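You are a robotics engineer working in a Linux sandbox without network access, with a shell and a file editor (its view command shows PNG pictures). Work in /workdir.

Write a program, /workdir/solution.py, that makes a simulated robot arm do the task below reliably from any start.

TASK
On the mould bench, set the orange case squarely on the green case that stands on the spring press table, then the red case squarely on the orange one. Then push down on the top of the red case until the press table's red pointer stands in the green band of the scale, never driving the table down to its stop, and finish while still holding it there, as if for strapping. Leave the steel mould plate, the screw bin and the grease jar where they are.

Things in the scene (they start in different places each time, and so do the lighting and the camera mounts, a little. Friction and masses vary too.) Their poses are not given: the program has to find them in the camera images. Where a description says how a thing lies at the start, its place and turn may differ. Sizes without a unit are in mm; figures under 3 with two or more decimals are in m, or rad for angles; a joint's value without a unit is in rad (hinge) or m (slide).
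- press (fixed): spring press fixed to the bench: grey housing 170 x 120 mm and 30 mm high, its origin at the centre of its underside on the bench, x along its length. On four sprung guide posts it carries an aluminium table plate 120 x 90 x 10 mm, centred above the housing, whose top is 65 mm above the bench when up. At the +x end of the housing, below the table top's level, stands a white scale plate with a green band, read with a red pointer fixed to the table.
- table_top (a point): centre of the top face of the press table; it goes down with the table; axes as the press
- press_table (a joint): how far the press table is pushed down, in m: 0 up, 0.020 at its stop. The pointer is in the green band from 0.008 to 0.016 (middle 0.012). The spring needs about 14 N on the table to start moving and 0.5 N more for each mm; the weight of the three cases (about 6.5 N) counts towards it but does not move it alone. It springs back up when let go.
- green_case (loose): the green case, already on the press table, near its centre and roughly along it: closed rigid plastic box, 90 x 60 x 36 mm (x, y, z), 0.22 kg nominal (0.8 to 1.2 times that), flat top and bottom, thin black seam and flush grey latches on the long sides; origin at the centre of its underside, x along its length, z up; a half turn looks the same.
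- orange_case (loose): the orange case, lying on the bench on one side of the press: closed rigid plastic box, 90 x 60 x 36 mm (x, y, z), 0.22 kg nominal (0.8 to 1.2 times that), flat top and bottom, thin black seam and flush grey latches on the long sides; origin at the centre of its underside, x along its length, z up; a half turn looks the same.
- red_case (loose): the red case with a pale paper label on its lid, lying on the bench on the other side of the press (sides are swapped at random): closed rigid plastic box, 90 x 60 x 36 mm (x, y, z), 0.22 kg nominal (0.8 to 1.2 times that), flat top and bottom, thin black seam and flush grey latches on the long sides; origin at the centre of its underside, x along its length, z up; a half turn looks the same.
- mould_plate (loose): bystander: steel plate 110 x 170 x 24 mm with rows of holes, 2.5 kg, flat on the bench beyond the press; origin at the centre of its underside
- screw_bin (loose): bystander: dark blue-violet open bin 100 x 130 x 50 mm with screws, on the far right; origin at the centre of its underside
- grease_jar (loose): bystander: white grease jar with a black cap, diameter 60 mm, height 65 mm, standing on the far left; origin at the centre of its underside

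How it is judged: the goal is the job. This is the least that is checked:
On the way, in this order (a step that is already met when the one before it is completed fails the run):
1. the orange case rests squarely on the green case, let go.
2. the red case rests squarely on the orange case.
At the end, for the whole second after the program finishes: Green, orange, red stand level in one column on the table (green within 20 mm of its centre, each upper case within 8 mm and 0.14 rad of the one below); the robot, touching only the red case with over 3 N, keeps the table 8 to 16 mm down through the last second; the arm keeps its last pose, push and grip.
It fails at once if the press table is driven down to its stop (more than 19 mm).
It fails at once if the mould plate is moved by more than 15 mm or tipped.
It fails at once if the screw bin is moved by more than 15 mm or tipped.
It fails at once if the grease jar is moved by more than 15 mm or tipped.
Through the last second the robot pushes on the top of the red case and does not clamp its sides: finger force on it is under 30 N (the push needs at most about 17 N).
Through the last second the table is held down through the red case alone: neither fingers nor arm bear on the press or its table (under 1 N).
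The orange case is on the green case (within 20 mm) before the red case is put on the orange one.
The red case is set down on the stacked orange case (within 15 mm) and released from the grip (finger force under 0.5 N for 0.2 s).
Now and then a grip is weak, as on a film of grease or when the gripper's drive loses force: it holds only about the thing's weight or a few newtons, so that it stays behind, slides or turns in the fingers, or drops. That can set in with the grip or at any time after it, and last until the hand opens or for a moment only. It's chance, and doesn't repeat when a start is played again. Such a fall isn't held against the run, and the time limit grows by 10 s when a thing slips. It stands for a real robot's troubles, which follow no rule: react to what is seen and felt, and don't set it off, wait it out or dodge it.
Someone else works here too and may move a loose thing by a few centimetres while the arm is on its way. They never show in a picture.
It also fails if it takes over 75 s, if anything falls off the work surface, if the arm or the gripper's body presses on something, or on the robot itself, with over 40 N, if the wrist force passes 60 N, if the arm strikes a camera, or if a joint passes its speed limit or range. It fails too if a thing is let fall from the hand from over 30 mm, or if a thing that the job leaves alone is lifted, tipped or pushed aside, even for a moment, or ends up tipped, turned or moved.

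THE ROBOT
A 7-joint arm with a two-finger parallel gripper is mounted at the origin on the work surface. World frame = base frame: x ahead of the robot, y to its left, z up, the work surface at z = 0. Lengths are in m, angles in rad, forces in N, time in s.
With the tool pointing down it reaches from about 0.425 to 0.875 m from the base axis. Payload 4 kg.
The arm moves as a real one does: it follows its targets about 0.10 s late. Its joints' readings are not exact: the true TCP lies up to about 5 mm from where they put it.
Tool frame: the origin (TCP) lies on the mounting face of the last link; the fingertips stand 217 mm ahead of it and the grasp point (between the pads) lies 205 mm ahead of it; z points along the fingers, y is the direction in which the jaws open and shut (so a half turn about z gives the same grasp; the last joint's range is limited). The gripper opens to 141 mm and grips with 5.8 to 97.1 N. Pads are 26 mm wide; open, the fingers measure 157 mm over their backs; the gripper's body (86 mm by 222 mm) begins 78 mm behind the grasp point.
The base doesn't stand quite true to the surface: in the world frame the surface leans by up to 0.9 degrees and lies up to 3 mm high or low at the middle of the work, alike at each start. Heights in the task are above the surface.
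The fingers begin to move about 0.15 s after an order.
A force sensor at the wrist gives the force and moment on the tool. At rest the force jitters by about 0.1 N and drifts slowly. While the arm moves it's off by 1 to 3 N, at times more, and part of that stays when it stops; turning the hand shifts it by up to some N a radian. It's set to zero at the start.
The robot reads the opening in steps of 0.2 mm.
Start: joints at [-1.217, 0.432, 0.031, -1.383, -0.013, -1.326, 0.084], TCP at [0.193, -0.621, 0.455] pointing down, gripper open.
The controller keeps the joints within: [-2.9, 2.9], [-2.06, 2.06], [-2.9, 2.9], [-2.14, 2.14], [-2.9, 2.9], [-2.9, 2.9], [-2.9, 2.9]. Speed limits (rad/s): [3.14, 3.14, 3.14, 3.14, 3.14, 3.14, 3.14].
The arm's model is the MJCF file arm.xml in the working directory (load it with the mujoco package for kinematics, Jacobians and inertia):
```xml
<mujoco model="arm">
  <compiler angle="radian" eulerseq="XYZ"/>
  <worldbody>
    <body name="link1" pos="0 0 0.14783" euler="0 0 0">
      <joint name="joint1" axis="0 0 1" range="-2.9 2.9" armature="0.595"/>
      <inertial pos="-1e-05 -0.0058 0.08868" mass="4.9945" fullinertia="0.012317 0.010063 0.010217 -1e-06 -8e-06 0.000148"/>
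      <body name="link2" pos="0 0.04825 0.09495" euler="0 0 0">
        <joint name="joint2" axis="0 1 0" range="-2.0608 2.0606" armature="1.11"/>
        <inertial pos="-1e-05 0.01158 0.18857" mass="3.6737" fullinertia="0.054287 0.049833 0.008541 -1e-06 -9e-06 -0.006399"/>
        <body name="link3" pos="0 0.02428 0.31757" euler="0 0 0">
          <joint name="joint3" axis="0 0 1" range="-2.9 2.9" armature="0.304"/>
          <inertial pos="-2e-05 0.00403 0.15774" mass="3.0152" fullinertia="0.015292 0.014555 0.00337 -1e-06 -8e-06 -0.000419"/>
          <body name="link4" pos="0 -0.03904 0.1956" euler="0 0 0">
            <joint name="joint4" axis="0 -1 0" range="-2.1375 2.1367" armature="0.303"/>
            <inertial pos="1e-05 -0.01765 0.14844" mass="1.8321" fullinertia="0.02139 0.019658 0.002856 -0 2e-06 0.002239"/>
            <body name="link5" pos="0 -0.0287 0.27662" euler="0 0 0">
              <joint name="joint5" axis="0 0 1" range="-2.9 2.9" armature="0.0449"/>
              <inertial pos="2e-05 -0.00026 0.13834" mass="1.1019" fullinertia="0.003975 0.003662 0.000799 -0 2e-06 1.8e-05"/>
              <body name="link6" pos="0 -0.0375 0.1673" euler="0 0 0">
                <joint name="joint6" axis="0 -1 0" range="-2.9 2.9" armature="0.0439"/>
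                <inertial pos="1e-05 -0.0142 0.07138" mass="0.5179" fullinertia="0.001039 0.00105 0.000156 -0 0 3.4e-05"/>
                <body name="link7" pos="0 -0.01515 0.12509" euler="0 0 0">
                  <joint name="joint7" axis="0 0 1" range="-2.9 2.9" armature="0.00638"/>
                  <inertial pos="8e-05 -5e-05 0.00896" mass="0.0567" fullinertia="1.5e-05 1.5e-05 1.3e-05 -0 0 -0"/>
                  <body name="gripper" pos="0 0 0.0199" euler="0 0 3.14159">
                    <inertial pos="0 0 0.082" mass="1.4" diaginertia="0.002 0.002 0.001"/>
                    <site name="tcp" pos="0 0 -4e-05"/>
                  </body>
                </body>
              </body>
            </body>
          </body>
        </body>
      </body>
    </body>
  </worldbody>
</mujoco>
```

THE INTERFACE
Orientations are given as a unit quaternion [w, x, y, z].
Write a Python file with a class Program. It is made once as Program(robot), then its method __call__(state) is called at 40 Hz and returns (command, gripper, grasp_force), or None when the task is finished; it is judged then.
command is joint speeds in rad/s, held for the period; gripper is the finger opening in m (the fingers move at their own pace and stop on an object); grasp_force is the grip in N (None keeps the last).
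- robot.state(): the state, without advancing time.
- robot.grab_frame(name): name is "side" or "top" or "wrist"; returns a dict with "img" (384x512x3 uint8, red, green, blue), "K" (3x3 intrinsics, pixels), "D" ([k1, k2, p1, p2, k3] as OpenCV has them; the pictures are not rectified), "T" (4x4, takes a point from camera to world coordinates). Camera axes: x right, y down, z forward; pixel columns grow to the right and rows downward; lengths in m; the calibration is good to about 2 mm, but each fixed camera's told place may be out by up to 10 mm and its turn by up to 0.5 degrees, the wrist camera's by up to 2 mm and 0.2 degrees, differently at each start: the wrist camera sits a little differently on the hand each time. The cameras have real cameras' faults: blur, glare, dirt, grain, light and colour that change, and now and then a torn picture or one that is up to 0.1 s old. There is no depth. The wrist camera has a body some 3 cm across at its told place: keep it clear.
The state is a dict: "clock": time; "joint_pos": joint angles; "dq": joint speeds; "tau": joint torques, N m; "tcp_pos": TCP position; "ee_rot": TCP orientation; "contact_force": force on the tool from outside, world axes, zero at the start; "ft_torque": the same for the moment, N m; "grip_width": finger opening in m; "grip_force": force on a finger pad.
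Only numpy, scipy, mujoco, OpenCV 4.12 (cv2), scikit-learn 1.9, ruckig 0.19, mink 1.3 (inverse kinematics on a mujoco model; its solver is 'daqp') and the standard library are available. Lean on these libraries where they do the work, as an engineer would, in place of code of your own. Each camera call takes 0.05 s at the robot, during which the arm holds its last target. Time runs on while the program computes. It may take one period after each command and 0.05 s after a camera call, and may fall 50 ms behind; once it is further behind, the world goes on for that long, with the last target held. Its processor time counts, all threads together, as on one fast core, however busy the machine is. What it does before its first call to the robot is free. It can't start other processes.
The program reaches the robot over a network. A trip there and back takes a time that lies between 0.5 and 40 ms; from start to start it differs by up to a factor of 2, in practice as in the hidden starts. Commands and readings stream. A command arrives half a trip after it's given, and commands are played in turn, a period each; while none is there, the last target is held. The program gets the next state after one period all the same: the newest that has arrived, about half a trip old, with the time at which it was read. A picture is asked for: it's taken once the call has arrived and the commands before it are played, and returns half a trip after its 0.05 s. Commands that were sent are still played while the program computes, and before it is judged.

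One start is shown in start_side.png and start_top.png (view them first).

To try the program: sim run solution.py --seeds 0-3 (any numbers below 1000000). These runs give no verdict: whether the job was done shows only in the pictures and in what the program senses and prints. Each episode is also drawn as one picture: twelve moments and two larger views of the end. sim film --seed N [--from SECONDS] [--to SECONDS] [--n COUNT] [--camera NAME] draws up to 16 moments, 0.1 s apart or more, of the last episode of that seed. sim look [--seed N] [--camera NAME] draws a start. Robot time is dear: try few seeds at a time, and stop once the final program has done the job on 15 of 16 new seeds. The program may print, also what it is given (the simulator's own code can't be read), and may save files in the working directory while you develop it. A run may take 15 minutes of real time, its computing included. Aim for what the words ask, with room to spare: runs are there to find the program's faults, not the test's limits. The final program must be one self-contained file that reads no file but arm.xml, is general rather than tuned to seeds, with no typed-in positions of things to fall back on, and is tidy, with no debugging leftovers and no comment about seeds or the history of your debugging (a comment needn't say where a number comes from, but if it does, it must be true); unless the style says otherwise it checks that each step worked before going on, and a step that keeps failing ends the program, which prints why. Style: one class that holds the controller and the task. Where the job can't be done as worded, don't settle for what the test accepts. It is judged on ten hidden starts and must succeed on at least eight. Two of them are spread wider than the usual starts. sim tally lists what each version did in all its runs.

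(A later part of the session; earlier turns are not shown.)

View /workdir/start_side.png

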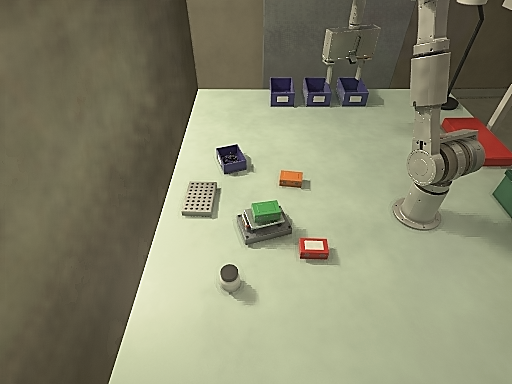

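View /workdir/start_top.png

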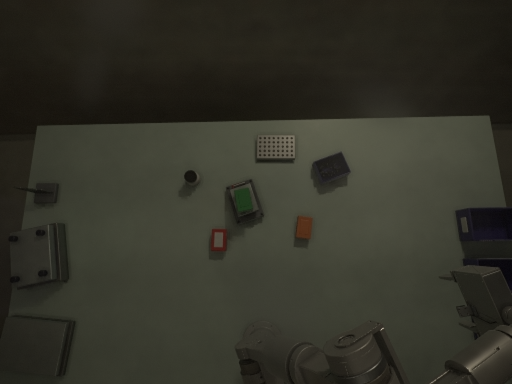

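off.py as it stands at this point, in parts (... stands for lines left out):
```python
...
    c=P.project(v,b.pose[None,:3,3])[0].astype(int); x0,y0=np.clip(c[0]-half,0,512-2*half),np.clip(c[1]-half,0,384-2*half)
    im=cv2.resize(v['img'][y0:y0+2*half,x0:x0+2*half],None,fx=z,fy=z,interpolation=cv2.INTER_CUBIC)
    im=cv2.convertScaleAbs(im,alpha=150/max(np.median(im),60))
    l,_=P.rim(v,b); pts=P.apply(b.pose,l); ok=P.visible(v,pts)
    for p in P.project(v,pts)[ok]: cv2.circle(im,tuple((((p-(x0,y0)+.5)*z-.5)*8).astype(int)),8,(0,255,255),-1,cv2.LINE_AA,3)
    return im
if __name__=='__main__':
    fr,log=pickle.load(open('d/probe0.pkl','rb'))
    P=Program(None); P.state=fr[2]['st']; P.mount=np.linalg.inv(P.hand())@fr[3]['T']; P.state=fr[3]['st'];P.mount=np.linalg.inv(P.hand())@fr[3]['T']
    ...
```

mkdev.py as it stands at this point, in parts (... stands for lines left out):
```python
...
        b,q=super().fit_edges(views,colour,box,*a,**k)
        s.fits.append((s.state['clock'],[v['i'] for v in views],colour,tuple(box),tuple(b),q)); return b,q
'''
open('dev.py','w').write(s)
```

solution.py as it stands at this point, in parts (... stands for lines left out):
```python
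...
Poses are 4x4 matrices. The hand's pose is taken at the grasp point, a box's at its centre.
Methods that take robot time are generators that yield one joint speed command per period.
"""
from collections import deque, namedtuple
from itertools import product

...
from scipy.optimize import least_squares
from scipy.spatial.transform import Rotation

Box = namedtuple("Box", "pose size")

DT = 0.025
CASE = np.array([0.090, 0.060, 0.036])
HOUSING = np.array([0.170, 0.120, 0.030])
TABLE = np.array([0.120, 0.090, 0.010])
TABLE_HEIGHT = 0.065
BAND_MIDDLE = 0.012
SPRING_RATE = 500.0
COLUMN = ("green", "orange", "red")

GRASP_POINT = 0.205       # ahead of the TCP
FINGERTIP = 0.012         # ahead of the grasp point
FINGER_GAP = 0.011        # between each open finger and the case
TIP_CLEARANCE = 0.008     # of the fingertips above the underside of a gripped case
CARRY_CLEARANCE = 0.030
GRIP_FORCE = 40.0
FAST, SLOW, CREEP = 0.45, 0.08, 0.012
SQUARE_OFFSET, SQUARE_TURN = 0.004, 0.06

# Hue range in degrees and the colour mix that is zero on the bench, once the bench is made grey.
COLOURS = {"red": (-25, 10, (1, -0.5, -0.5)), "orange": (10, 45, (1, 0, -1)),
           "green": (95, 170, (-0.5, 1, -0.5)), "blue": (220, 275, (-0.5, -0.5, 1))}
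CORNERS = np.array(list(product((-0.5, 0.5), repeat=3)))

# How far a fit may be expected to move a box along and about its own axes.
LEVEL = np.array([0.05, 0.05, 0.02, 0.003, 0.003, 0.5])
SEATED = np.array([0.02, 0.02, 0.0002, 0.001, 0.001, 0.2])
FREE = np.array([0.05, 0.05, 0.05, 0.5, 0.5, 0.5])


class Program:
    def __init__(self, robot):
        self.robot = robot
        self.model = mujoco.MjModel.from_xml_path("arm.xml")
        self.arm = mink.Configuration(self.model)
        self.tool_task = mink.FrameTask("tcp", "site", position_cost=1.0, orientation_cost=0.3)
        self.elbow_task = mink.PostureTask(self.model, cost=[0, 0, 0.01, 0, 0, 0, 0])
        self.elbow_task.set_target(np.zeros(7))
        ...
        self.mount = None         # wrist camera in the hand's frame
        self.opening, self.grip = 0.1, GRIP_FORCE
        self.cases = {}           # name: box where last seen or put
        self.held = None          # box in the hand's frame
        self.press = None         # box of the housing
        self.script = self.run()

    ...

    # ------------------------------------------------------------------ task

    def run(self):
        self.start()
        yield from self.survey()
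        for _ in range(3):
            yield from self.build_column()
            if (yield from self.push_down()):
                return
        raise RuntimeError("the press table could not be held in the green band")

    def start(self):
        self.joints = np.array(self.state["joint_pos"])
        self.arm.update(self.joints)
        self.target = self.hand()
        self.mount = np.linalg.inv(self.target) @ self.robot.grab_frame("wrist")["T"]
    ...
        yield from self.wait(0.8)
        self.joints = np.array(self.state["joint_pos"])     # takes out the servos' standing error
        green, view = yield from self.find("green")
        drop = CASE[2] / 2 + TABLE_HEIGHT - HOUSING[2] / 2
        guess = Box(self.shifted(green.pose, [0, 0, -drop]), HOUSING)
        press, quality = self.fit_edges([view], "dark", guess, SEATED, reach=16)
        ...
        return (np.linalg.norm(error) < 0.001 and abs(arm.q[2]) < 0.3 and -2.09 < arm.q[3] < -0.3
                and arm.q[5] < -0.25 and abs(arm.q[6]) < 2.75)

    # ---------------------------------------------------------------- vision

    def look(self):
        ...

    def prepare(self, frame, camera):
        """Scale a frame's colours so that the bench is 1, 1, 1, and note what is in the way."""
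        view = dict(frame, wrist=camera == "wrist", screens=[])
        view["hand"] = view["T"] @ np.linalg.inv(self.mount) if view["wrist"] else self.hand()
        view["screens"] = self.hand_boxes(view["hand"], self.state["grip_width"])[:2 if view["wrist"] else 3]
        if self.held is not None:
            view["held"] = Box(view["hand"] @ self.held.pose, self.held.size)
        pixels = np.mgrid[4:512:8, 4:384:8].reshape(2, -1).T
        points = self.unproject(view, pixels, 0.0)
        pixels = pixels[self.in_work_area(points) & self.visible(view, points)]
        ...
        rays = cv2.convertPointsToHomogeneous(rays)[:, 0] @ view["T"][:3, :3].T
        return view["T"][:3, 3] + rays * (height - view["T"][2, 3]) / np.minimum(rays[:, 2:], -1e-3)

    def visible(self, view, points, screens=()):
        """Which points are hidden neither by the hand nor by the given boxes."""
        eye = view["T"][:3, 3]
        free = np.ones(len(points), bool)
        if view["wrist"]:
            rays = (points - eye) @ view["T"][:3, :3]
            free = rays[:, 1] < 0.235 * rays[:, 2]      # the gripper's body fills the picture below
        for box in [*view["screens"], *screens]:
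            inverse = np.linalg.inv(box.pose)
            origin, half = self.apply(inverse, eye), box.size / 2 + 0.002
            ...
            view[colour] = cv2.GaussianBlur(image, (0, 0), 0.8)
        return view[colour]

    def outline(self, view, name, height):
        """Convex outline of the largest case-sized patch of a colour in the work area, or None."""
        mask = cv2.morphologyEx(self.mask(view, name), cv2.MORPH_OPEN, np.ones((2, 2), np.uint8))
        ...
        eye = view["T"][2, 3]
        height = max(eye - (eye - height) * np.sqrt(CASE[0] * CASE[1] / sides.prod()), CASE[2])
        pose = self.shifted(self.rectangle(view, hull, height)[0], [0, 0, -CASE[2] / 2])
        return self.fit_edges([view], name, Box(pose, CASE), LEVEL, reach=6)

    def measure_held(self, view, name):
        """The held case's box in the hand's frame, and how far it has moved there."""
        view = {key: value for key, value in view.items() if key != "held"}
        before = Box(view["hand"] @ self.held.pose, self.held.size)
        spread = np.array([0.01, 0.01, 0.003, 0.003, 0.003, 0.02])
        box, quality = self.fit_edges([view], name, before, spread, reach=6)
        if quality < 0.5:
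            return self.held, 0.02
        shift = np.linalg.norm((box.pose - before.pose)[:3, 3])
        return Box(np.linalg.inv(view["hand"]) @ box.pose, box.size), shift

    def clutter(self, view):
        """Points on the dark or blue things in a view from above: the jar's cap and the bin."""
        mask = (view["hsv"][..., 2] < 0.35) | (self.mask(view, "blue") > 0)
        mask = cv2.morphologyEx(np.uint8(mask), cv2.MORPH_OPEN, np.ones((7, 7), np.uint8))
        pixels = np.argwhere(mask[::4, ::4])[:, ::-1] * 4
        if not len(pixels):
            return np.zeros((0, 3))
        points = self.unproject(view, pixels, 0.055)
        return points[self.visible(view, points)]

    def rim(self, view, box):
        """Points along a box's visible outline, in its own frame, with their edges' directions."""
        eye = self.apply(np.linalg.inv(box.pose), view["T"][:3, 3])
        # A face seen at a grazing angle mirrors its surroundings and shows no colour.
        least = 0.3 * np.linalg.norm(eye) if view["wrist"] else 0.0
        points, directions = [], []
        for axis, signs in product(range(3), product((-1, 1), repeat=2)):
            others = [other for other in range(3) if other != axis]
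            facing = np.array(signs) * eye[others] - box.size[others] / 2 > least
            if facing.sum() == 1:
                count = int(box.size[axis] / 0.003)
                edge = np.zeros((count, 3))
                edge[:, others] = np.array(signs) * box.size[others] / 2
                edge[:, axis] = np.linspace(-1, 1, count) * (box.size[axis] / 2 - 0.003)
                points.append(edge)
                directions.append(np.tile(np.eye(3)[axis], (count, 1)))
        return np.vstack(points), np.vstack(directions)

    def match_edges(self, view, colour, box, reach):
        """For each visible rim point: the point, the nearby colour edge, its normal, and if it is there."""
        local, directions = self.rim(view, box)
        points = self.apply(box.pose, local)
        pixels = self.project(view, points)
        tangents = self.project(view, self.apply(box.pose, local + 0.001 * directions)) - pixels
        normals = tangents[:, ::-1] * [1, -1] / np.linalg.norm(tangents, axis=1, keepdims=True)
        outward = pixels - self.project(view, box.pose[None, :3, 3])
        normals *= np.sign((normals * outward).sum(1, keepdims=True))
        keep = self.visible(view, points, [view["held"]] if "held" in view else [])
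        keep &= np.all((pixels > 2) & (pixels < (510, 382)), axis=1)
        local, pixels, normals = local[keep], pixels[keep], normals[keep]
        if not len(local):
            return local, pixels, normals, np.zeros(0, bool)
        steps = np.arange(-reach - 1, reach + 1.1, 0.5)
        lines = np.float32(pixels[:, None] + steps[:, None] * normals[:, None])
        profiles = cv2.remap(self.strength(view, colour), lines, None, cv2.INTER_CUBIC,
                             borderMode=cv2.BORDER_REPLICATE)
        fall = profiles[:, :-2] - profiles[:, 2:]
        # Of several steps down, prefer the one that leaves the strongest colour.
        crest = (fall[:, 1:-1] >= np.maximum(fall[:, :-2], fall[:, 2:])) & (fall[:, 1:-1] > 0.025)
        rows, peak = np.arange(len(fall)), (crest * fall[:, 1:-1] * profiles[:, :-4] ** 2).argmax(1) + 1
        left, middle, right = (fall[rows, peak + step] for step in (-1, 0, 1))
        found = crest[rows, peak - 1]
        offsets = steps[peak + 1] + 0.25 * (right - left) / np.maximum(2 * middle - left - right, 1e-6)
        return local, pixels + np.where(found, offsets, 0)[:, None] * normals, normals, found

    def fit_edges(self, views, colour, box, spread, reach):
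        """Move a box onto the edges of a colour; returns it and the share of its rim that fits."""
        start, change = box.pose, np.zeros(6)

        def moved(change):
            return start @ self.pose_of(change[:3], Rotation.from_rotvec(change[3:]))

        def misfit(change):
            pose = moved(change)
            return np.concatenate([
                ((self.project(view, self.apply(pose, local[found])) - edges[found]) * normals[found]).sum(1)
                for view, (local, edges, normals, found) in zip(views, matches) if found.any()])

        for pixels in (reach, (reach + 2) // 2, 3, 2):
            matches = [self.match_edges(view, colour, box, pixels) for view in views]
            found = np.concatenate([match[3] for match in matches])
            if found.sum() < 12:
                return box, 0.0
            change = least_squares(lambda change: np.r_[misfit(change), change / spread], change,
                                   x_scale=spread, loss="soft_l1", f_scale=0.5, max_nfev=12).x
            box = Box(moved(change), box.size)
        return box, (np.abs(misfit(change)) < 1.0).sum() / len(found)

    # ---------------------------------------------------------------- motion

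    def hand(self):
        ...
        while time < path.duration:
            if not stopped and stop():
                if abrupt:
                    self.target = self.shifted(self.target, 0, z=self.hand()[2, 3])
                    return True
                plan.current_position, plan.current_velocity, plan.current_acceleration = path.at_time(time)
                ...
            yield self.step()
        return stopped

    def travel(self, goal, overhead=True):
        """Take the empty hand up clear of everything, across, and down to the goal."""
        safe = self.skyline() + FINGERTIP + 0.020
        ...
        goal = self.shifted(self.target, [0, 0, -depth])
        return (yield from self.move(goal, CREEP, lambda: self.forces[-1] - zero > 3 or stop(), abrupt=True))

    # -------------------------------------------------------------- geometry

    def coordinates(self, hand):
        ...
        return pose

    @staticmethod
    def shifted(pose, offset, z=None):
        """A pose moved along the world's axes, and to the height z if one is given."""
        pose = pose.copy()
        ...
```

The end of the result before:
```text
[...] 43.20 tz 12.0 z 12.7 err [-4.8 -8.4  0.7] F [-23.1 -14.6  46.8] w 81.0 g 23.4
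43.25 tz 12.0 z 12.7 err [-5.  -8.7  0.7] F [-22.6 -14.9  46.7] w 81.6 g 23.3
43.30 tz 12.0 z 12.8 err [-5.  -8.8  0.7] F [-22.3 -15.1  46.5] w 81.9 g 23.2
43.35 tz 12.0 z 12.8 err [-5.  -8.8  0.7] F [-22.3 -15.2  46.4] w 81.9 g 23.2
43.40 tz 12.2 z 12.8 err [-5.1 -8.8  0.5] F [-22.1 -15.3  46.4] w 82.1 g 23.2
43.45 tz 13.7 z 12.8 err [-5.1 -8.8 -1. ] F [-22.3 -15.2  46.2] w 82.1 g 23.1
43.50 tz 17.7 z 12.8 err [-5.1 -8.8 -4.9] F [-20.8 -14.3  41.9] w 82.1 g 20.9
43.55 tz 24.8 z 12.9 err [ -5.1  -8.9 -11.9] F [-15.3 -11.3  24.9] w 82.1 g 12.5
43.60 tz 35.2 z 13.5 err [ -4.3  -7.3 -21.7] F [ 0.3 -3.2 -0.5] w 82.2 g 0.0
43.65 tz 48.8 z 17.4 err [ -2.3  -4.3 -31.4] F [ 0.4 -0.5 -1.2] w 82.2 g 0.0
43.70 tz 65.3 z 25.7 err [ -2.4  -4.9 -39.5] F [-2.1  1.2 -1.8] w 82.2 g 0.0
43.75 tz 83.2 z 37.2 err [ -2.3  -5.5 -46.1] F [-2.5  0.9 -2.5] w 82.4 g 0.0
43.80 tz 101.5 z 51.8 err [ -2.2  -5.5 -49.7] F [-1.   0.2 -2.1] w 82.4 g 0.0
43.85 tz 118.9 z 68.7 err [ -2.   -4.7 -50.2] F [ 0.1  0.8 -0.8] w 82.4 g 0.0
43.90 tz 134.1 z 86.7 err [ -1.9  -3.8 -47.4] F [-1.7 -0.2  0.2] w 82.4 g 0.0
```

```bash
cd /workdir; cat > c.py <<'E'
from off import *
import os
ims=[]
for n in sorted(glob.glob('d/r*.pkl'),key=os.path.getmtime):
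    fr,log,fits,mount=pickle.load(open(n,'rb')); P=Program(None);P.mount=mount
    red=[Box(*f[4]) for f in fits if f[2]=='red'][0]
    f=fr[2];P.state=f['st'];v=P.prepare(f,'wrist')
    org=[Box(*f[4]) for f in fits if f[2]=='orange'][0]
    for b in (red,org):
        eye=P.apply(np.linalg.inv(b.pose),v['T'][:3,3])
        for ax in (0,1):
            if abs(eye[ax])<.15: continue
            o=1-ax; u,z=np.meshgrid(np.linspace(-.05,.05,300),np.linspace(.024,-.024,144)); p=np.zeros((u.size,3)); p[:,o]=u.ravel();p[:,2]=z.ravel();p[:,ax]=np.sign(eye[ax])*CASE[ax]/2
            w=P.apply(b.pose,p); px=P.project(v,w)
            if P.visible(v,w).mean()<.95 or px.min()<0 or px[:,0].max()>511: continue
            im=cv2.remap(v['img'],np.float32(px.reshape(144,300,2)),None,cv2.INTER_CUBIC); im[[18,72,126],:12]=255; ims.append(im)
mont(ims,'m0.png')
E
python c.py
```

View /workdir/m0.png

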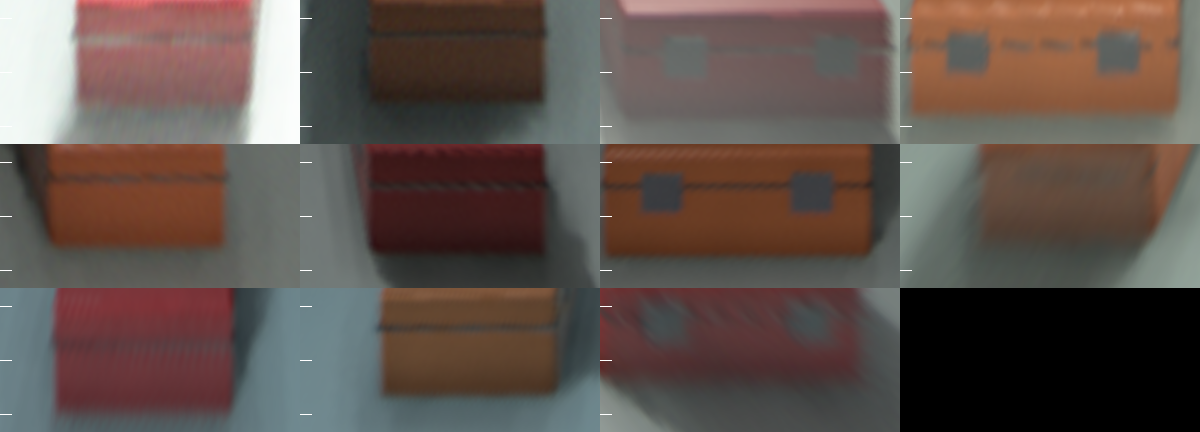

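```bash
cd /workdir; cat > c.py <<'E'
from off import *
import os
for n in sorted(glob.glob('d/r*.pkl'),key=os.path.getmtime):
    fr,log,fits,mount=pickle.load(open(n,'rb')); P=Program(None);P.mount=mount
    t,_,_,_,red,_=[f for f in fits if f[2]=='red'][-1]
    g=[f for f in fits if f[2]=='green'][0][4][0]
    L=[l for l in log if l['clock']>t+.9]; F=np.array([l['contact_force'] for l in L]); z0=np.median(F[:30,2]); i=np.argmax(F[:,2]-z0>3); P.state=L[i]
    print(n,'tip-red top %.1f'%((P.hand()[2,3]-.012-red[0][2,3]-.018)*1e3),'tip-(green top+72) %.1f'%((P.hand()[2,3]-.012-g[2,3]-.09)*1e3),'end F',F[-1]-np.median(F[:30],0))
E
python c.py
```

```text
d/r03514133.pkl tip-red top 2.4 tip-(green top+72) 4.9 end F [-2.6  0.1 10.8]
d/r03290493.pkl tip-red top 3.3 tip-(green top+72) 4.1 end F [-1.3  2.1 10.7]
d/r03440337.pkl tip-red top 3.6 tip-(green top+72) 4.9 end F [-2.4  2.2 13.9]
d/r03410323.pkl tip-red top 4.6 tip-(green top+72) 5.4 end F [-2.6  3.  14. ]
d/r03565981.pkl tip-red top 1.9 tip-(green top+72) 2.9 end F [-2.9  3.  13.8]
d/r03309337.pkl tip-red top 4.9 tip-(green top+72) 7.8 end F [-1.9  1.8 13.4]
d/r03247658.pkl tip-red top 0.8 tip-(green top+72) 3.6 end F [-1.8  2.6 13.7]
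d/r03629865.pkl tip-red top 2.8 tip-(green top+72) 4.1 end F [-2.8  1.3 13.6]
d/r03440574.pkl tip-red top 3.0 tip-(green top+72) 4.3 end F [-2.2  0.9 13.7]
d/r03664558.pkl tip-red top 1.6 tip-(green top+72) 3.9 end F [-1.6  1.4 13.3]
```

```bash
cd /workdir; cp solution.py v1.py; python - <<'E'
s=open('solution.py').read()
def between(a,b,new):
    global s
    i=s.index(a); j=s.index(b,i); s=s[:i]+new+s[j:]
def rep(a,b):
    global s
    assert s.count(a)==1,(a,s.count(a)); s=s.replace(a,b)

between('DT = 0.025','class Program','''DT = 0.025
CASE = np.array([0.090, 0.060, 0.036])
HOUSING = np.array([0.170, 0.120, 0.030])
TABLE = np.array([0.120, 0.090, 0.010])
TABLE_HEIGHT = 0.065
BAND_MIDDLE = 0.012
BAND_FORCE = 14 + 500 * BAND_MIDDLE - 6.5     # spring less the weight of the cases
COLUMN = ("green", "orange", "red")

GRASP_POINT = 0.205       # ahead of the TCP
FINGERTIP = 0.012         # ahead of the grasp point
FINGER_GAP = 0.011        # between each open finger and the case
TIP_CLEARANCE = 0.013     # of the fingertips above the underside of a gripped case
CARRY_CLEARANCE = 0.030
MAX_TILT = np.radians(52)
GRIP_FORCE = 40.0
FAST, SLOW, CREEP = 0.45, 0.045, 0.016
SQUARE = (0.0045, 0.06)   # offset and turn at which a case still counts as square on another
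ON_TABLE = (0.016, 0.6)   # the same for the green case on the table

# Hue range in degrees, and a mix of the channels that is zero on the bench once that is made grey.
COLOURS = {"red": (-25, 10, (1, -0.5, -0.5)), "orange": (10, 45, (1, 0, -1)),
           "green": (95, 170, (-0.5, 1, -0.5)), "blue": (220, 275, (-0.5, -0.5, 1))}
CORNERS = np.array(list(product((-0.5, 0.5), repeat=3)))
HALF_TURN = np.diag([-1.0, -1, 1, 1])

# How far a fit may be expected to move a box along and about the world's axes.
FREE = np.array([0.05, 0.05, 0.05, 0.5, 0.5, 0.5])
LEVEL = np.array([0.05, 0.05, 0.02, 0.003, 0.003, 0.5])
SEATED = np.array([0.02, 0.02, 0.0002, 0.001, 0.001, 0.2])
GRIPPED = np.array([0.01, 0.01, 0.003, 0.002, 0.002, 0.002])
GOOD_FIT = 0.7


''')
rep('''        self.held = None          # box in the hand's frame
''','''        self.home = {}            # name: pose at which it first lay
        self.stacked = {"green"}  # cases that were set down on their seats
        self.fallen = set()       # cases that may lie any way up
        self.held = None          # box in the hand's frame
''')
between('    def run(self):','    def start(self)','''    def run(self):
        self.start()
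        yield from self.survey()
        level = 1 if self.seated("green") else 0
        for _ in range(3):
            yield from self.build_column(level)
            if (yield from self.push_down()):
                return
            level = 2
        raise RuntimeError("the press table could not be held in the green band")

''')
between('        drop = CASE[2] / 2 + TABLE_HEIGHT','    # ---------------------------------------------------------------- vision','''        self.home["green"] = green.pose
        drop = CASE[2] / 2 + TABLE_HEIGHT - HOUSING[2] / 2
        guesses = [Box(self.shifted(green.pose, [x, y, -drop]), HOUSING)
                   for x, y in product((0, -0.007, 0.007), repeat=2)]
        fits = [self.fit_edges([view], "dark", guess, SEATED, reach=7) for guess in guesses]
        press, quality = max(fits, key=lambda fit: fit[1])
        self.press = press if quality > GOOD_FIT else guesses[0]

    def build_column(self, level):
        """Work up the column. A case is finished once it is set down and seen to be square."""
        tries = Counter()
        while level < len(COLUMN):
            name = COLUMN[level]
            _, view = yield from self.find(name)
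            if name in self.stacked and self.seated(name):
                level += 1
                continue
            self.stacked.discard(name)
            tries[name] += 1
            if tries[name] > 6:
                raise RuntimeError(f"the {name} case could not be stacked")
            upside_down = self.cases[name].pose[2, 2] < -0.1
            places = self.on_side(name) if upside_down else self.seats(name)
            if not (yield from self.pick(name, places, view)):
                continue
            if upside_down:
                yield from self.set_down(name, places)
                self.fallen.add(name)
            elif not (yield from self.stack(name)):
                level -= 1

    def seats(self, name):
        """The two poses, a half turn apart, at which a case belongs."""
        if name == "green":
            seat = self.shifted(self.press.pose, [0, 0, TABLE_HEIGHT + (CASE[2] - HOUSING[2]) / 2])
        else:
            seat = self.shifted(self.cases[self.below(name)].pose, [0, 0, CASE[2]])
        return [seat, seat @ HALF_TURN]

    def on_side(self, name):
        """Poses of a case on its long side at its first place: halfway through turning it over."""
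        home = self.shifted(self.home[name], [0, 0, (CASE[1] - CASE[2]) / 2])
        return [home @ self.pose_of(0, Rotation.from_euler("ZX", angles, degrees=True))
                for angles in product((0, 180), (90, -90))]

    @staticmethod
    def below(name):
        return COLUMN[COLUMN.index(name) - 1]

    def seated(self, name, slack=1.0):
        error = np.linalg.inv(self.seats(name)[0]) @ self.cases[name].pose
        offset, turn = np.hypot(*error[:2, 3]), np.arccos(min(abs(error[0, 0]), 1))
        max_offset, max_turn = ON_TABLE if name == "green" else SQUARE
        good = (error[2, 2] > 0.99 and abs(error[2, 3]) < 0.010
                and offset < slack * max_offset and turn < slack * max_turn)
        self.say(f"{name} is {'on' if good else 'off'} its seat: {offset * 1e3:.1f} mm, {turn:.3f} rad")
        return good

    def find(self, name):
        """Measure a case with the wrist camera above it; returns its box and the view."""
        for attempt in range(6):
            yield from self.travel(self.viewpoint(self.cases[name], rise=0.05 * max(attempt - 2, 0)))
            view = yield from self.look()
            box, quality = self.locate(view, name)
            if box is None:
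                rough = self.spot([self.picture("side"), self.picture("top")], name, CASE[2] / 2)
                if rough is not None:
                    self.cases[name] = Box(self.shifted(rough.pose, z=self.cases[name].pose[2, 3]), CASE)
                continue
            overhead = np.linalg.norm((box.pose - view["T"])[:2, 3]) < 0.07
            plain = quality > GOOD_FIT and self.supported(name, box)
            self.cases[name] = box
            if not overhead:
                continue
            if name in self.fallen or (attempt > 0 and not plain):
                box, quality = yield from self.locate_tumbled(view, name, box if plain else None)
                if quality > 0.6:
                    self.cases[name] = box
                    self.fallen.discard(name)
                    return box, view
            elif plain:
                return box, view
        raise RuntimeError(f"the {name} case cannot be measured")

    def supported(self, name, box):
        """Whether a box lies at the height of the bench, the press table or another case's top."""
        if self.press is None:
            return True
        bench = self.bottom(self.press)
        levels = [bench, bench + TABLE_HEIGHT] + [self.top(other) for key, other in self.cases.items()
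                                                  if key != name and self.bottom(other) > bench + 0.04]
        return np.abs(np.array(levels) - self.bottom(box)).min() < 0.008

    def pick(self, name, places, view):
        """Grip a case and lift it to carrying height; False if it has to be found again."""
        grasp, width = self.choose_grasp(name, places, self.clutter(view))
        self.opening, self.grip = width + 2 * FINGER_GAP, GRIP_FORCE
        for _ in range(3):
            box = self.cases[name]
            rise = self.top(box) + 0.020 - self.tip_height(grasp)
            yield from self.travel(self.shifted(grasp, self.way_out(grasp) * rise))
            yield from self.settle()
            seen, quality = self.confirm(name, box, LEVEL, reach=6)
            if quality < 0.55:
                self.say(f"{name} is no longer where it was seen")
                return False
            self.cases[name] = seen
            grasp = seen.pose @ np.linalg.inv(box.pose) @ grasp
            if np.linalg.norm((seen.pose - box.pose)[:2, 3]) < 0.004:
                break
        if (yield from self.touch(grasp, SLOW, force=6.0)):
            self.say(f"the fingers met something on the way down to {name}")
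            return False
        yield from self.settle()
        self.opening = 0.0
        yield from self.wait(1.2, lambda: self.state["grip_force"] > 0.8 * GRIP_FORCE)
        yield from self.wait(0.1)
        origin = self.cases[name].pose
        self.home.setdefault(name, origin)
        self.held = Box(np.linalg.inv(grasp) @ origin, CASE)
        in_sight = np.isfinite(self.measure_held(name))
        if abs(self.state["grip_width"] - width) > 0.004 or self.grip_failing():
            self.say(f"poor grip on {name}: {self.state['grip_width'] * 1e3:.1f} mm, "
                     f"{self.state['grip_force']:.1f} N")
            yield from self.release()
            return False

        origin = self.hand() @ self.held.pose
        rise = max(self.skyline(name) - self.bottom(self.cases[name]), 0) + CARRY_CLEARANCE
        if not (yield from self.move(self.shifted(grasp, [0, 0, rise]), FAST, self.grip_failing)):
            yield from self.settle()
            slipped = in_sight and self.measure_held(name) > 0.003
            if not slipped and not self.grip_failing():
                return True
        self.say(f"{name} is slipping from the grip")
        yield from self.set_down(name, [origin])
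        return False

    def stack(self, name):
        """Carry the held case to its seat and set it down; False if the case below needs mending."""
        goal = self.hand_for(self.seats(name), self.held.pose)
        ahead = goal[:3, 0] * [1, 1, 0]
        # Standing back a little shows the camera the end of the case below beside the held one.
        hover = self.shifted(goal, -0.020 * ahead / np.linalg.norm(ahead) + [0, 0, CARRY_CLEARANCE])
        yield from self.move(self.shifted(hover, z=max(hover[2, 3], self.target[2, 3])), FAST, self.dropped)
        yield from self.settle()
        if not self.dropped():
            self.measure_held(name)
            if name != "green" and not self.still_seated(self.below(name)):
                yield from self.set_down(name, [self.home[name], self.home[name] @ HALF_TURN])
                return False
        if (yield from self.set_down(name, self.seats(name))):
            self.stacked.add(name)
        return True

    def still_seated(self, name):
        box, quality = self.confirm(name, self.cases[name], SEATED, reach=6)
        if np.isnan(quality):
            return True
        if quality < 0.5:
            self.say(f"{name} is no longer where it was seen")
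            return False
        self.cases[name] = box
        return self.seated(name, slack=1.2)

    def set_down(self, name, places):
        """Lower the held case onto one of the places and let go; False if it fell on the way."""
        goal = self.hand_for(places, self.held.pose)
        for height in (self.target[2, 3], goal[2, 3] + CARRY_CLEARANCE + 0.005):
            if not self.dropped() and height <= self.target[2, 3]:
                yield from self.move(self.shifted(goal, z=height), FAST, self.dropped)
        if not self.dropped():
            yield from self.wait(0.2)
            # A loose case slides in the fingers instead of bearing, so the fingertips set a limit.
            floor = self.bottom(Box(places[0], CASE)) + TIP_CLEARANCE - 0.0035
            lowest = self.shifted(goal, [0, 0, floor - self.tip_height(goal)])
            yield from self.touch(lowest, CREEP, force=3.0, stop=self.dropped)
        fell = self.dropped()
        self.cases[name] = Box(self.target @ self.held.pose, CASE)
        if fell:
            self.say(f"{name} fell from the hand")
            self.fallen.add(name)
        yield from self.release()
        return not fell

    def release(self):
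        self.opening = np.abs(self.held.pose[1, :3]) @ CASE + 2 * FINGER_GAP
        yield from self.wait(1.5, lambda: self.state["grip_width"] > self.opening - 0.003)
        yield from self.wait(0.2)
        self.held = None

    def dropped(self):
        return self.state["grip_width"] < CASE[2] - 0.006

    def grip_failing(self):
        return self.dropped() or self.state["grip_force"] < GRIP_FORCE / 2

    def push_down(self):
        """Push on the red case with the fingertips; True once the table is held mid-band."""
        red = self.cases["red"]
        on_lid = self.shifted(self.upright_over(red.pose), z=self.top(red) + FINGERTIP)
        self.opening, self.grip = 0.024, 10.0
        yield from self.travel(self.shifted(on_lid, [0, 0, 0.022]))
        yield from self.wait(1.5, lambda: self.state["grip_width"] < self.opening + 0.002)
        yield from self.settle()
        zero = np.mean(self.forces)
        # This force is less than the spring's preload, so the table is still up when it is felt.
        if not (yield from self.touch(self.shifted(on_lid, [0, 0, -0.005]), CREEP, force=4.5)):
            self.say("the red case was not felt")
            return False
        contact, travel = self.hand()[2, 3], 0.0
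        for _ in range(4):
            yield from self.move(self.shifted(self.target, [0, 0, travel - BAND_MIDDLE]), CREEP,
                                 lambda: self.forces[-1] - zero > BAND_FORCE + 4, abrupt=True)
            yield from self.wait(0.5)
            travel, force = contact - self.hand()[2, 3], np.mean(self.forces) - zero
            if abs(travel - BAND_MIDDLE) < 0.0008:
                break
        seen, quality = self.confirm("red", Box(self.shifted(red.pose, [0, 0, -travel]), CASE), SEATED, reach=3)
        drift = np.linalg.norm((seen.pose - red.pose)[:2, 3])
        self.say(f"the table is held {travel * 1e3:.1f} mm down with {force:.1f} N; "
                 f"red has moved {drift * 1e3:.1f} mm")
        return (abs(travel - BAND_MIDDLE) < 0.002 and abs(force - BAND_FORCE) < 3.5
                and quality > 0.4 and drift < 0.004)

    # -------------------------------------------------------------- planning

    def skyline(self, without=None):
        """Height of the tallest thing the hand has to pass over."""
        tops = [self.top(box) for name, box in self.cases.items() if name != without]
        return max(tops + [TABLE_HEIGHT])

    def upright_over(self, pose):
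        """The hand pose that points down, square to a box, with the least turn of the wrist."""
        azimuth = np.arctan2(pose[1, 3], pose[0, 3])
        yaw = azimuth + self.wrap(np.arctan2(pose[1, 0], pose[0, 0]) - azimuth, np.pi)
        return self.pose_of(pose[:3, 3], Rotation.from_euler("ZX", [yaw, np.pi]))

    def viewpoint(self, box, offset=(0.025, 0.0), rise=0.0):
        """A reachable hand pose with the camera above the box, at an offset along the hand's axes."""
        hand = self.upright_over(box.pose) @ self.pose_of([offset[0] - self.mount[0, 3], offset[1], 0])
        for extra in np.arange(0, 0.3, 0.03):
            pose = self.shifted(hand, z=self.skyline() + FINGERTIP + 0.028 + rise + extra)
            if self.reachable(pose):
                return pose
        raise RuntimeError("a case lies out of reach")

    def grasps(self, box, place):
        """Grasps, as (cost, pose in the case's frame, width), that suit both ends of a move."""
        ups = [place[2, :3], box.pose[2, :3]]
        for quarter, pitch, slide in product(range(4), range(-180, 180, 15), (0, -0.012, 0.012)):
            turn = Rotation.from_euler("ZYX", [90 * quarter, pitch, 180], degrees=True)
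            grasp = self.pose_of(turn.apply([slide, 0, 0]), turn)
            tilts = np.arccos(np.clip(-(ups @ grasp[:3, 2]), -1, 1))
            if tilts.max() > MAX_TILT:
                continue
            width = CASE[(quarter + 1) % 2]
            for pose, up in zip((place, box.pose), ups):
                lack = self.bottom(Box(pose, CASE)) + TIP_CLEARANCE - self.tip_height(pose @ grasp, width)
                grasp = self.shifted(grasp, up * max(lack, 0))
            if abs(grasp[:3, 3] @ grasp[:3, 1]) < 0.008:
                grasp = self.shifted(grasp, -(grasp[:3, 3] @ grasp[:3, 1]) * grasp[:3, 1])
                yield 1.5 * (quarter % 2) + 3 * tilts.sum() + 2 * bool(slide), grasp, width

    def choose_grasp(self, name, places, clutter):
        """The plainest reachable grasp that keeps the hand clear; returns its pose and width."""
        box = self.cases[name]
        table = Box(self.shifted(self.press.pose, [0, 0, TABLE_HEIGHT - (HOUSING[2] + TABLE[2]) / 2]), TABLE)
        others = [other for key, other in self.cases.items() if key != name]
        solids = np.vstack([self.surface_points(solid) for solid in [self.press, table, *others]])
        options = [(cost + 0.5 * abs(self.coordinates(box.pose @ grasp)[3]), grasp, width)
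                   for place in places[:2] for cost, grasp, width in self.grasps(box, place)]
        best = (np.inf, None, None)
        for cost, grasp, width in sorted(options, key=lambda option: option[0]):
            if cost > best[0]:
                break
            ends = [box.pose @ grasp, self.hand_for(places, np.linalg.inv(grasp), strict=False)]
            if ends[1] is None or not self.reachable(ends[0]):
                continue
            parts = [part for hand in ends for part in self.hand_boxes(hand, width + 2 * FINGER_GAP)]
            room = self.clearance(parts, solids)
            cost += 1000 * max(0.012 - room, 0) + 600 * max(0.008 - self.clearance(parts, clutter), 0)
            if room > 0.002 and cost < best[0]:
                best = (cost, ends[0], width)
        if best[1] is None:
            raise RuntimeError(f"there is no room to grip the {name} case")
        return best[1:]

    def hand_for(self, places, held, strict=True):
        """The reachable hand pose with the least wrist turn that brings a held case to a place."""
        poses = [place @ np.linalg.inv(held) for place in places]
        for pose in sorted(poses, key=lambda pose: abs(self.coordinates(pose)[3])):
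            if self.reachable(pose, margin=0.0 if strict else 0.03):
                return pose
        if strict:
            raise RuntimeError("the place for the case is out of reach")
        return None

    @staticmethod
    def way_out(grasp):
        """Upward direction in the plane of the pads, scaled to unit height."""
        up = np.array([0, 0, 1.0]) - grasp[2, 1] * grasp[:3, 1]
        return up / up[2]

    def hand_boxes(self, hand, opening):
        """The two fingers, the gripper's body and the camera."""
        parts = [([0, side * (opening / 2 + 0.004), -0.033], [0.026, 0.008, 0.090]) for side in (-1, 1)]
        parts += [([0, 0, -0.141], [0.086, 0.222, 0.126]), (self.mount[:3, 3], [0.04, 0.04, 0.04])]
        return [Box(hand @ self.pose_of(centre), np.array(size)) for centre, size in parts]

    def tip_height(self, hand, width=CASE[1]):
        """Height of the lowest corner of the fingers, open for a case of that width."""
        return min(map(self.bottom, self.hand_boxes(hand, width + 2 * FINGER_GAP)[:2]))

    def clearance(self, boxes, points):
        """Least signed distance from the boxes to the points."""
        least = np.inf
        for box in boxes:
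            beyond = np.abs(self.apply(np.linalg.inv(box.pose), points)) - box.size / 2
            distance = np.linalg.norm(np.maximum(beyond, 0), axis=1) + np.minimum(beyond.max(1), 0)
            least = distance.min(initial=least)
        return least

    def surface_points(self, box):
        axes = [np.linspace(-0.5, 0.5, int(length / 0.008) + 2) for length in box.size]
        grid = np.stack(np.meshgrid(*axes), -1).reshape(-1, 3)
        return self.apply(box.pose, grid[np.abs(grid).max(1) == 0.5] * box.size)

    def reachable(self, hand, margin=0.03):
        """Whether the arm gets there elbow up, clear of its joint limits and of a straight wrist."""
        _, azimuth, _, yaw, _, _ = self.coordinates(hand)
        if abs(yaw) > 2.5 - margin or hand[2, 2] > -np.cos(MAX_TILT + 0.1 - margin):
            return False
        arm = mink.Configuration(self.model, np.array([azimuth, 0.6, 0, -1.6, 0, -0.94, -yaw]))
        self.solve(arm, hand, 8)
        return (np.linalg.norm(self.tool_task.compute_error(arm)) < 0.001 and abs(arm.q[2]) < 0.3
                and -2.11 + margin < arm.q[3] < -0.3 - margin and arm.q[5] < -0.25 - margin
                and np.abs(arm.q[[4, 6]]).max() < 2.75 - margin)

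''')
rep('from collections import deque','from collections import Counter, deque')
between('        return self.fit_edges([view], name, Box(pose, CASE), LEVEL','    def clutter(','''        return self.fit_edges([view], name, Box(pose, CASE), LEVEL, reach=6)

    def locate_tumbled(self, view, name, level):
        """Box of a case in any attitude, from three views; `level` is its box if it lies flat."""
        rough, views = self.cases[name], [view]
        for side in (-1, 1):
            try:
                yield from self.travel(self.viewpoint(rough, offset=(-0.03, 0.16 * side)))
            except RuntimeError:
                continue
            views.append((yield from self.look()))
        hulls = [self.outline(view, name, rough.pose[2, 3]) for view in views]
        sightings = [(view, hull) for view, hull in zip(views, hulls) if hull is not None]
        if len(sightings) < 2:
            return rough, 0.0
        others = [other for key, other in self.cases.items() if key != name]
        for view in views:
            view["screens"] = view["screens"] + others
        box, quality = level, 1.0
        if level is None:
            fits = [self.fit_edges(views, name, guess, FREE, reach=6) for guess in self.attitudes(sightings)]
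            box, quality = max(fits, key=lambda fit: np.nan_to_num(fit[1]))
        turned = Box(box.pose @ np.diag([1.0, -1, -1, 1]), CASE)
        if box.pose[2, 2] < 0:
            box, turned = turned, box
        # It takes clear evidence to believe that a case has landed on its lid.
        return (turned if self.lid_evidence(views, name, box) < -0.06 * box.pose[2, 2] else box), quality

    def attitudes(self, sightings):
        """The few boxes, each with one axis level, that best match a case's outlines."""
        angles = np.linspace(0, 2 * np.pi, 16, endpoint=False)
        directions = np.array([np.cos(angles), np.sin(angles)])

        def misfit(position, rotation):
            corners = self.apply(self.pose_of(position, rotation), CORNERS * CASE)
            return np.concatenate([(self.project(view, corners) @ directions).max(0) - (hull @ directions).max(0)
                                   for view, hull in sightings])

        first = self.rectangle(*sightings[0], self.cases_height)[0]
        heading = Rotation.from_matrix(first[:3, :3])
        centre = least_squares(misfit, first[:3, 3], args=(heading,), loss="soft_l1").x
        starts = [heading * Rotation.from_euler("ZX", [yaw, roll], degrees=True) * Rotation.from_euler(axis, np.pi / 2)
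                  for yaw, roll, axis in product((0, 90), range(0, 180, 20), "xyz")]
        for start in sorted(starts, key=lambda start: np.abs(misfit(centre, start)).sum())[:5]:
            fit = least_squares(lambda x: misfit(x[:3], Rotation.from_rotvec(x[3:]) * start),
                                np.r_[centre, 0, 0, 0], x_scale=FREE, loss="cauchy", max_nfev=15).x
            yield Box(self.pose_of(fit[:3], Rotation.from_rotvec(fit[3:]) * start), CASE)

    def lid_evidence(self, views, name, box):
        """Positive if the seam and latches, which lie nearer the lid, are on the box's +z side."""
        colour = np.zeros(2)
        for view, axis, sign in product(views, (0, 1), (-1, 1)):
            eye = self.apply(np.linalg.inv(box.pose), view["T"][:3, 3])
            if sign * eye[axis] - CASE[axis] / 2 < 0.3 * np.linalg.norm(eye):
                continue
            along, heights = np.meshgrid(np.linspace(-0.4, 0.4, 30), np.linspace(0.003, 0.009, 5))
            band = np.full((along.size, 3), sign * CASE[axis] / 2)
            band[:, 1 - axis], band[:, 2] = along.ravel() * CASE[1 - axis], heights.ravel()
            bands = [self.apply(box.pose, band * [1, 1, side]) for side in (1, -1)]
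            seen = self.visible(view, bands[0]) & self.visible(view, bands[1])
            colour += [self.sample(view, name, self.project(view, points)[None])[0, seen].sum()
                       for points in bands]
        return (colour[1] - colour[0]) / (colour.max() + 1)

    def confirm(self, name, box, spread, reach, held=False):
        """Fit a box where it is expected, with fresh pictures in case one is torn."""
        for _ in range(3):
            view = self.picture("wrist")
            if self.held is not None and not held:
                view["screens"].append(Box(view["hand"] @ self.held.pose, CASE))
            seen, quality = self.fit_edges([view], name, box, spread, reach)
            if quality > GOOD_FIT or np.isnan(quality):
                break
        return seen, quality

    def measure_held(self, name):
        """Update the held case's pose in the hand; returns how far it moved, infinite if unclear."""
        before = Box(self.hand() @ self.held.pose, CASE)
        for reach in (3, 10):
            box, quality = self.confirm(name, before, GRIPPED, reach, held=True)
            if quality > 0.6:
                self.held = Box(np.linalg.inv(self.hand()) @ box.pose, CASE)
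                return np.linalg.norm((box.pose - before.pose)[:3, 3])
        return np.inf

''')
rep('first = self.rectangle(*sightings[0], self.cases_height)[0]','first = self.rectangle(*sightings[0], height)[0]')
rep('def attitudes(self, sightings):','def attitudes(self, sightings, height):')
rep('''            fits = [self.fit_edges(views, name, guess, FREE, reach=6) for guess in self.attitudes(sightings)]''','''            fits = [self.fit_edges(views, name, guess, FREE, reach=4)
                    for guess in self.attitudes(sightings, rough.pose[2, 3])]''')
between('        view = dict(frame, wrist','        pixels = np.mgrid','''        view = dict(frame, wrist=camera == "wrist")
        view["hand"] = view["T"] @ np.linalg.inv(self.mount) if view["wrist"] else self.hand()
        view["screens"] = self.hand_boxes(view["hand"], self.state["grip_width"])[:2 if view["wrist"] else 3]
''')
rep('def visible(self, view, points, screens=()):','def visible(self, view, points):')
rep('"""Which points are hidden neither by the hand nor by the given boxes."""','"""Which points are hidden neither by the hand nor by the view\'s other screens."""')
rep('for box in [*view["screens"], *screens]:','for box in view["screens"]:')
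rep('''    def outline(self''','''    def sample(self, view, colour, pixels):
        return cv2.remap(self.strength(view, colour), np.float32(pixels), None, cv2.INTER_CUBIC,
                         borderMode=cv2.BORDER_REPLICATE)

    def outline(self''')
between('    def rim(self','    # ---------------------------------------------------------------- motion','''    def rim(self, view, box):
        """The edges of a box's outline: for each, points in the box's frame and its direction."""
        eye = self.apply(np.linalg.inv(box.pose), view["T"][:3, 3])
        for axis, signs in product(range(3), product((-1, 1), repeat=2)):
            others = [other for other in range(3) if other != axis]
            # A face seen at a grazing angle mirrors its surroundings and shows little colour.
            facing = np.array(signs) * eye[others] - box.size[others] / 2 > 0.3 * np.linalg.norm(eye)
            if facing.sum() == 1:
                edge = np.zeros((int(box.size[axis] / 0.003), 3))
                edge[:, others] = np.array(signs) * box.size[others] / 2
                edge[:, axis] = np.linspace(-1, 1, len(edge)) * (box.size[axis] / 2 - 0.003)
                yield edge, np.eye(3)[axis]

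    def match_edges(self, view, colour, box, reach):
        """Search across each visible edge of a box, `reach` pixels each way, for the colour's end."""
        matches = []
        centre = self.project(view, box.pose[None, :3, 3])[0]
        steps = np.arange(-reach - 1, reach + 1.1, 0.5)
        for local, direction in self.rim(view, box):
            points = self.apply(box.pose, local)
            pixels = self.project(view, points)
            normal = (pixels[-1] - pixels[0])[::-1] * [1, -1]
            normal *= np.sign(normal @ (pixels[0] - centre)) / np.linalg.norm(normal)
            keep = self.visible(view, points) & np.all((pixels > 2) & (pixels < (510, 382)), axis=1)
            if keep.sum() < 3:
                continue
            profiles = self.sample(view, colour, pixels[keep, None] + steps[:, None] * normal)
            fall = profiles[:, :-2] - profiles[:, 2:]
            least = 0.025 if colour == "dark" else max(0.02, 0.06 * np.median(profiles[:, 0]))
            crest = (fall[:, 1:-1] >= np.maximum(fall[:, :-2], fall[:, 2:])) & (fall[:, 1:-1] > least)
            # Of several steps down, prefer the one that leaves the strongest colour.
            rows, peak = np.arange(len(fall)), (crest * fall[:, 1:-1] * profiles[:, :-4] ** 2).argmax(1)
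            left, middle, right = (fall[rows, peak + step] for step in range(3))
            offsets = steps[peak + 2] + 0.25 * (right - left) / np.maximum(2 * middle - left - right, 1e-6)
            found = crest[rows, peak]
            matches.append(Match(view, local[keep][found], (pixels[keep] @ normal + offsets)[found],
                                 normal, keep.sum()))
        return matches

    def fit_edges(self, views, colour, box, spread, reach):
        """Move a box onto the edges of a colour.

        Returns it with a quality: the share of its outline that fits, marked down if a whole
        edge is missing, and NaN if too little of the box is in view to tell.
        """
        start, change = box.pose, np.zeros(6)

        def moved(change):
            return self.pose_of(start[:3, 3] + change[:3],
                                Rotation.from_rotvec(change[3:]) * Rotation.from_matrix(start[:3, :3]))

        def misfits(change):
            pose = moved(change)
            return [self.project(match.view, self.apply(pose, match.points)) @ match.normal - match.distances
                    if len(match.points) else np.zeros(0) for match in matches]

        for pixels in (reach, (reach + 2) // 2, 2):
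            matches = [match for view in views for match in self.match_edges(view, colour, box, pixels)]
            counts = np.array([match.count for match in matches])
            if counts.sum() < 15:
                return box, np.nan
            change = least_squares(lambda change: np.concatenate([*misfits(change), change / spread]), change,
                                   x_scale=spread, loss="soft_l1", f_scale=0.5, max_nfev=12).x
            box = Box(moved(change), box.size)
        hits = np.array([(np.abs(misfit) < 1.0).sum() for misfit in misfits(change)])
        worst = (hits / counts)[counts > 12].min(initial=1.0) if len(views) == 1 else 1.0
        return box, min(hits.sum() / counts.sum(), worst + 0.3)

''')
rep('for local, direction in self.rim','for local in self.rim'); rep('yield edge, np.eye(3)[axis]','yield edge')
rep("The edges of a box's outline: for each, points in the box's frame and its direction.","Points along each edge of a box's outline, in the box's frame.")
rep('Box = namedtuple("Box", "pose size")','''Box = namedtuple("Box", "pose size")
# An edge of a box in a view: the points that were found, out of `count`, and where along the normal.
Match = namedtuple("Match", "view points distances normal count")''')
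between('    def travel(self','    # -------------------------------------------------------------- geometry','''    def travel(self, goal):
        """Take the empty hand to a goal; unless that is straight below or above, over everything."""
        safe = self.skyline() + FINGERTIP + 0.020
        if np.abs((goal - self.target)[:2, 3]).max() > 0.015 or np.abs(goal - self.target)[:3, :3].max() > 0.2:
            for end in (self.target, goal):
                if end[2, 3] < safe - 0.002:
                    yield from self.move(self.shifted(end, self.way_out(end) * (safe - end[2, 3])), FAST)
        yield from self.move(goal, FAST)

    def touch(self, goal, speed, force, stop=lambda: False):
        """Move down to a goal; True if that much force bore on the hand before it got there."""
        zero = np.mean(self.forces)
        return (yield from self.move(goal, speed, lambda: self.forces[-1] - zero > force or stop(), abrupt=True))

''')
rep('def shifted(pose, offset, z=None)','def shifted(pose, offset=0.0, z=None)')
rep('self.shifted(self.target, 0, z=','self.shifted(self.target, z=')
open('solution.py','w').write(s)
E
python - <<'E'
import re
s=open('/workdir/off.py').read()
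s=s.replace("l,_=P.rim(v,b)","l=np.vstack(list(P.rim(v,b)))").split("if __name__")[0]
open('/workdir/off.py','w').write(s)
s=open('/workdir/mkdev.py').read()
s=s.replace("    def fit_edges(","""    def choose_grasp(s, name, places, clutter):
        import time; t=time.process_time(); g,w=super().choose_grasp(name,places,clutter)
        s.say('  [grasp %s w %.2f case %s lid %s in-case %s cpu %.2f]'%(np.round(s.coordinates(g),2),w,s.cases[name].pose[:3,3].round(3),s.cases[name].pose[:3,2].round(2),(np.linalg.inv(s.cases[name].pose)@g)[:3,3].round(3),time.process_time()-t)); return g,w
    def lid_evidence(s,*a):
        e=super().lid_evidence(*a); s.say('  [lid %.3f]'%e); return e
    def fit_edges(""")
s=s.replace("open('dev.py','w').write(s)","import sys\nif len(sys.argv)>1: s+=open(sys.argv[1]).read()\nopen('dev.py','w').write(s)")
open('/workdir/mkdev.py','w').write(s)
E
cat > c.py <<'E'
# replay all logged fits through the current code
from off import *
import os,solution
for n in sorted(glob.glob('d/r*.pkl'),key=os.path.getmtime):
    fr,log,fits,mount=pickle.load(open(n,'rb')); P=Program(None);P.mount=mount; out=[]
    for t,idx,c,b0,b1,q in fits:
        f=fr[idx[0]];P.state=f['st'];v=P.prepare(f,'wrist'); B=Box(*b0)
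        h=np.linalg.inv(v['hand'])@B.pose; held=np.linalg.norm(h[:3,3])<.015
        if c=='dark':
            fs=[P.fit_edges([v],'dark',Box(P.shifted(B.pose,[x,y,0]),HOUSING),SEATED,7) for x,y in product((0,-.007,.007),repeat=2)]; b,qq=max(fs,key=lambda f:f[1])
        elif held: b,qq=P.fit_edges([v],c,B,GRIPPED,3)
        else:
            if f['held'] is not None: v['screens'].append(Box(v['hand']@f['held'][0],CASE))
            b,qq=P.fit_edges([v],c,B,LEVEL if f['held'] is None else SEATED,6)
        out.append('%s%s %.2f/%.1f'%(c[0],'H'*int(held),qq,np.linalg.norm((b.pose-B.pose)[:3,3])*1e3))
    print(' '.join(out))
E
python c.py
```

```text
g 1.00/5.0 d 0.86/6.2 o 1.00/5.6 o 1.00/1.1 oH 1.00/4.1 oH 1.00/0.5 oH 1.00/0.7 g 1.00/0.7 o 1.00/4.5 r 1.00/8.1 r 1.00/3.1 rH 1.00/1.9 rH 1.00/0.9 rH 0.97/0.3 o 1.00/0.2 r 0.99/16.1
g 1.00/1.8 d 0.96/2.2 o 1.00/14.0 o 1.00/1.0 oH 1.00/1.8 oH 1.00/0.5 oH 1.00/0.9 g 1.00/0.5 o 0.99/4.1 r 1.00/12.7 r 1.00/0.8 rH 1.00/2.0 rH 1.00/0.3 rH 0.93/0.6 o 1.00/0.3 r 1.00/21.8
g 1.00/1.3 d 0.85/4.1 o 1.00/9.0 o 1.00/0.4 oH 1.00/0.7 oH 1.00/0.2 oH 1.00/0.7 g 1.00/0.5 o 1.00/3.9 r 1.00/6.7 r 0.97/0.7 rH 0.95/0.8 rH 0.97/0.5 rH 1.00/1.8 o 1.00/0.2 r 1.00/17.3
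g 1.00/2.2 d 0.97/5.3 o 1.00/11.0 o 1.00/1.0 oH 1.00/0.9 oH 0.97/0.5 oH 0.88/2.1 g 1.00/0.5 o 0.99/4.6 r 1.00/11.1 r 1.00/0.9 rH 0.97/0.7 rH 0.97/0.6 rH 0.88/1.0 o 1.00/0.4 r 1.00/5.9
g 1.00/3.2 d 0.90/4.5 o 1.00/10.7 o 1.00/0.6 oH 1.00/1.1 oH 1.00/0.5 oH 1.00/0.6 g 1.00/0.3 o 1.00/6.7 r 1.00/11.9 r 1.00/0.4 rH 0.97/1.1 rH 1.00/0.5 rH 1.00/0.6 o 1.00/0.6 r 1.00/23.1
g 1.00/1.8 d 0.84/2.1 o 1.00/10.6 o 1.00/1.3 oH 1.00/0.7 oH 1.00/1.0 oH 0.82/0.3 g 1.00/0.7 o 1.00/2.9 r 1.00/11.2 r 1.00/1.2 rH 1.00/1.6 rH 1.00/0.2 rH 0.92/1.8 o 1.00/0.7 r 1.00/16.4
g 1.00/2.3 d 0.85/4.7 o 1.00/10.3 o 1.00/1.1 oH 1.00/1.5 oH 1.00/0.5 oH 1.00/0.4 g 1.00/0.6 o 1.00/5.3 r 1.00/13.1 r 1.00/0.7 rH 1.00/1.2 rH 1.00/0.4 rH 0.97/0.6 o 1.00/0.5 r 0.99/5.3
g 1.00/1.5 d 0.91/4.9 o 1.00/10.8 o 1.00/0.8 oH 1.00/1.5 oH 1.00/0.1 oH 0.93/0.5 g 1.00/0.5 o 0.99/5.3 r 1.00/9.9 r 1.00/0.7 rH 0.97/1.0 rH 0.95/0.9 rH 0.87/0.5 o 1.00/0.4 r 1.00/17.4
g 1.00/1.8 d 0.86/6.3 o 1.00/8.2 o 0.91/3.0 oH 0.82/1.2 oH 0.77/2.2 oH 1.00/2.9 g 1.00/0.5 o 1.00/3.4 r 1.00/9.1 r 1.00/0.5 rH 1.00/1.6 rH 1.00/0.2 rH 1.00/0.5 o 1.00/0.5 r 0.35/16.6 r 1.00/20.8
g 1.00/2.8 d 0.94/6.1 o 1.00/7.3 o 0.96/1.0 oH 0.85/1.1 oH 0.75/0.6 oH 0.87/0.7 g 0.97/0.3 o 1.00/5.0 o 0.95/2.5 oH 0.65/2.4 o 0.99/4.1 o 0.96/2.5 oH 0.80/2.5 oH 0.88/0.2 oH 0.92/0.1 g 1.00/0.2 o 1.00/3.7 r 1.00/10.9 r 0.99/1.2 rH 0.90/1.4 r 1.00/11.0 r 1.00/1.5 rH 0.88/1.3 rH 0.88/0.4 rH 0.90/0.8 o 0.97/0.3 r 0.99/12.5
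```

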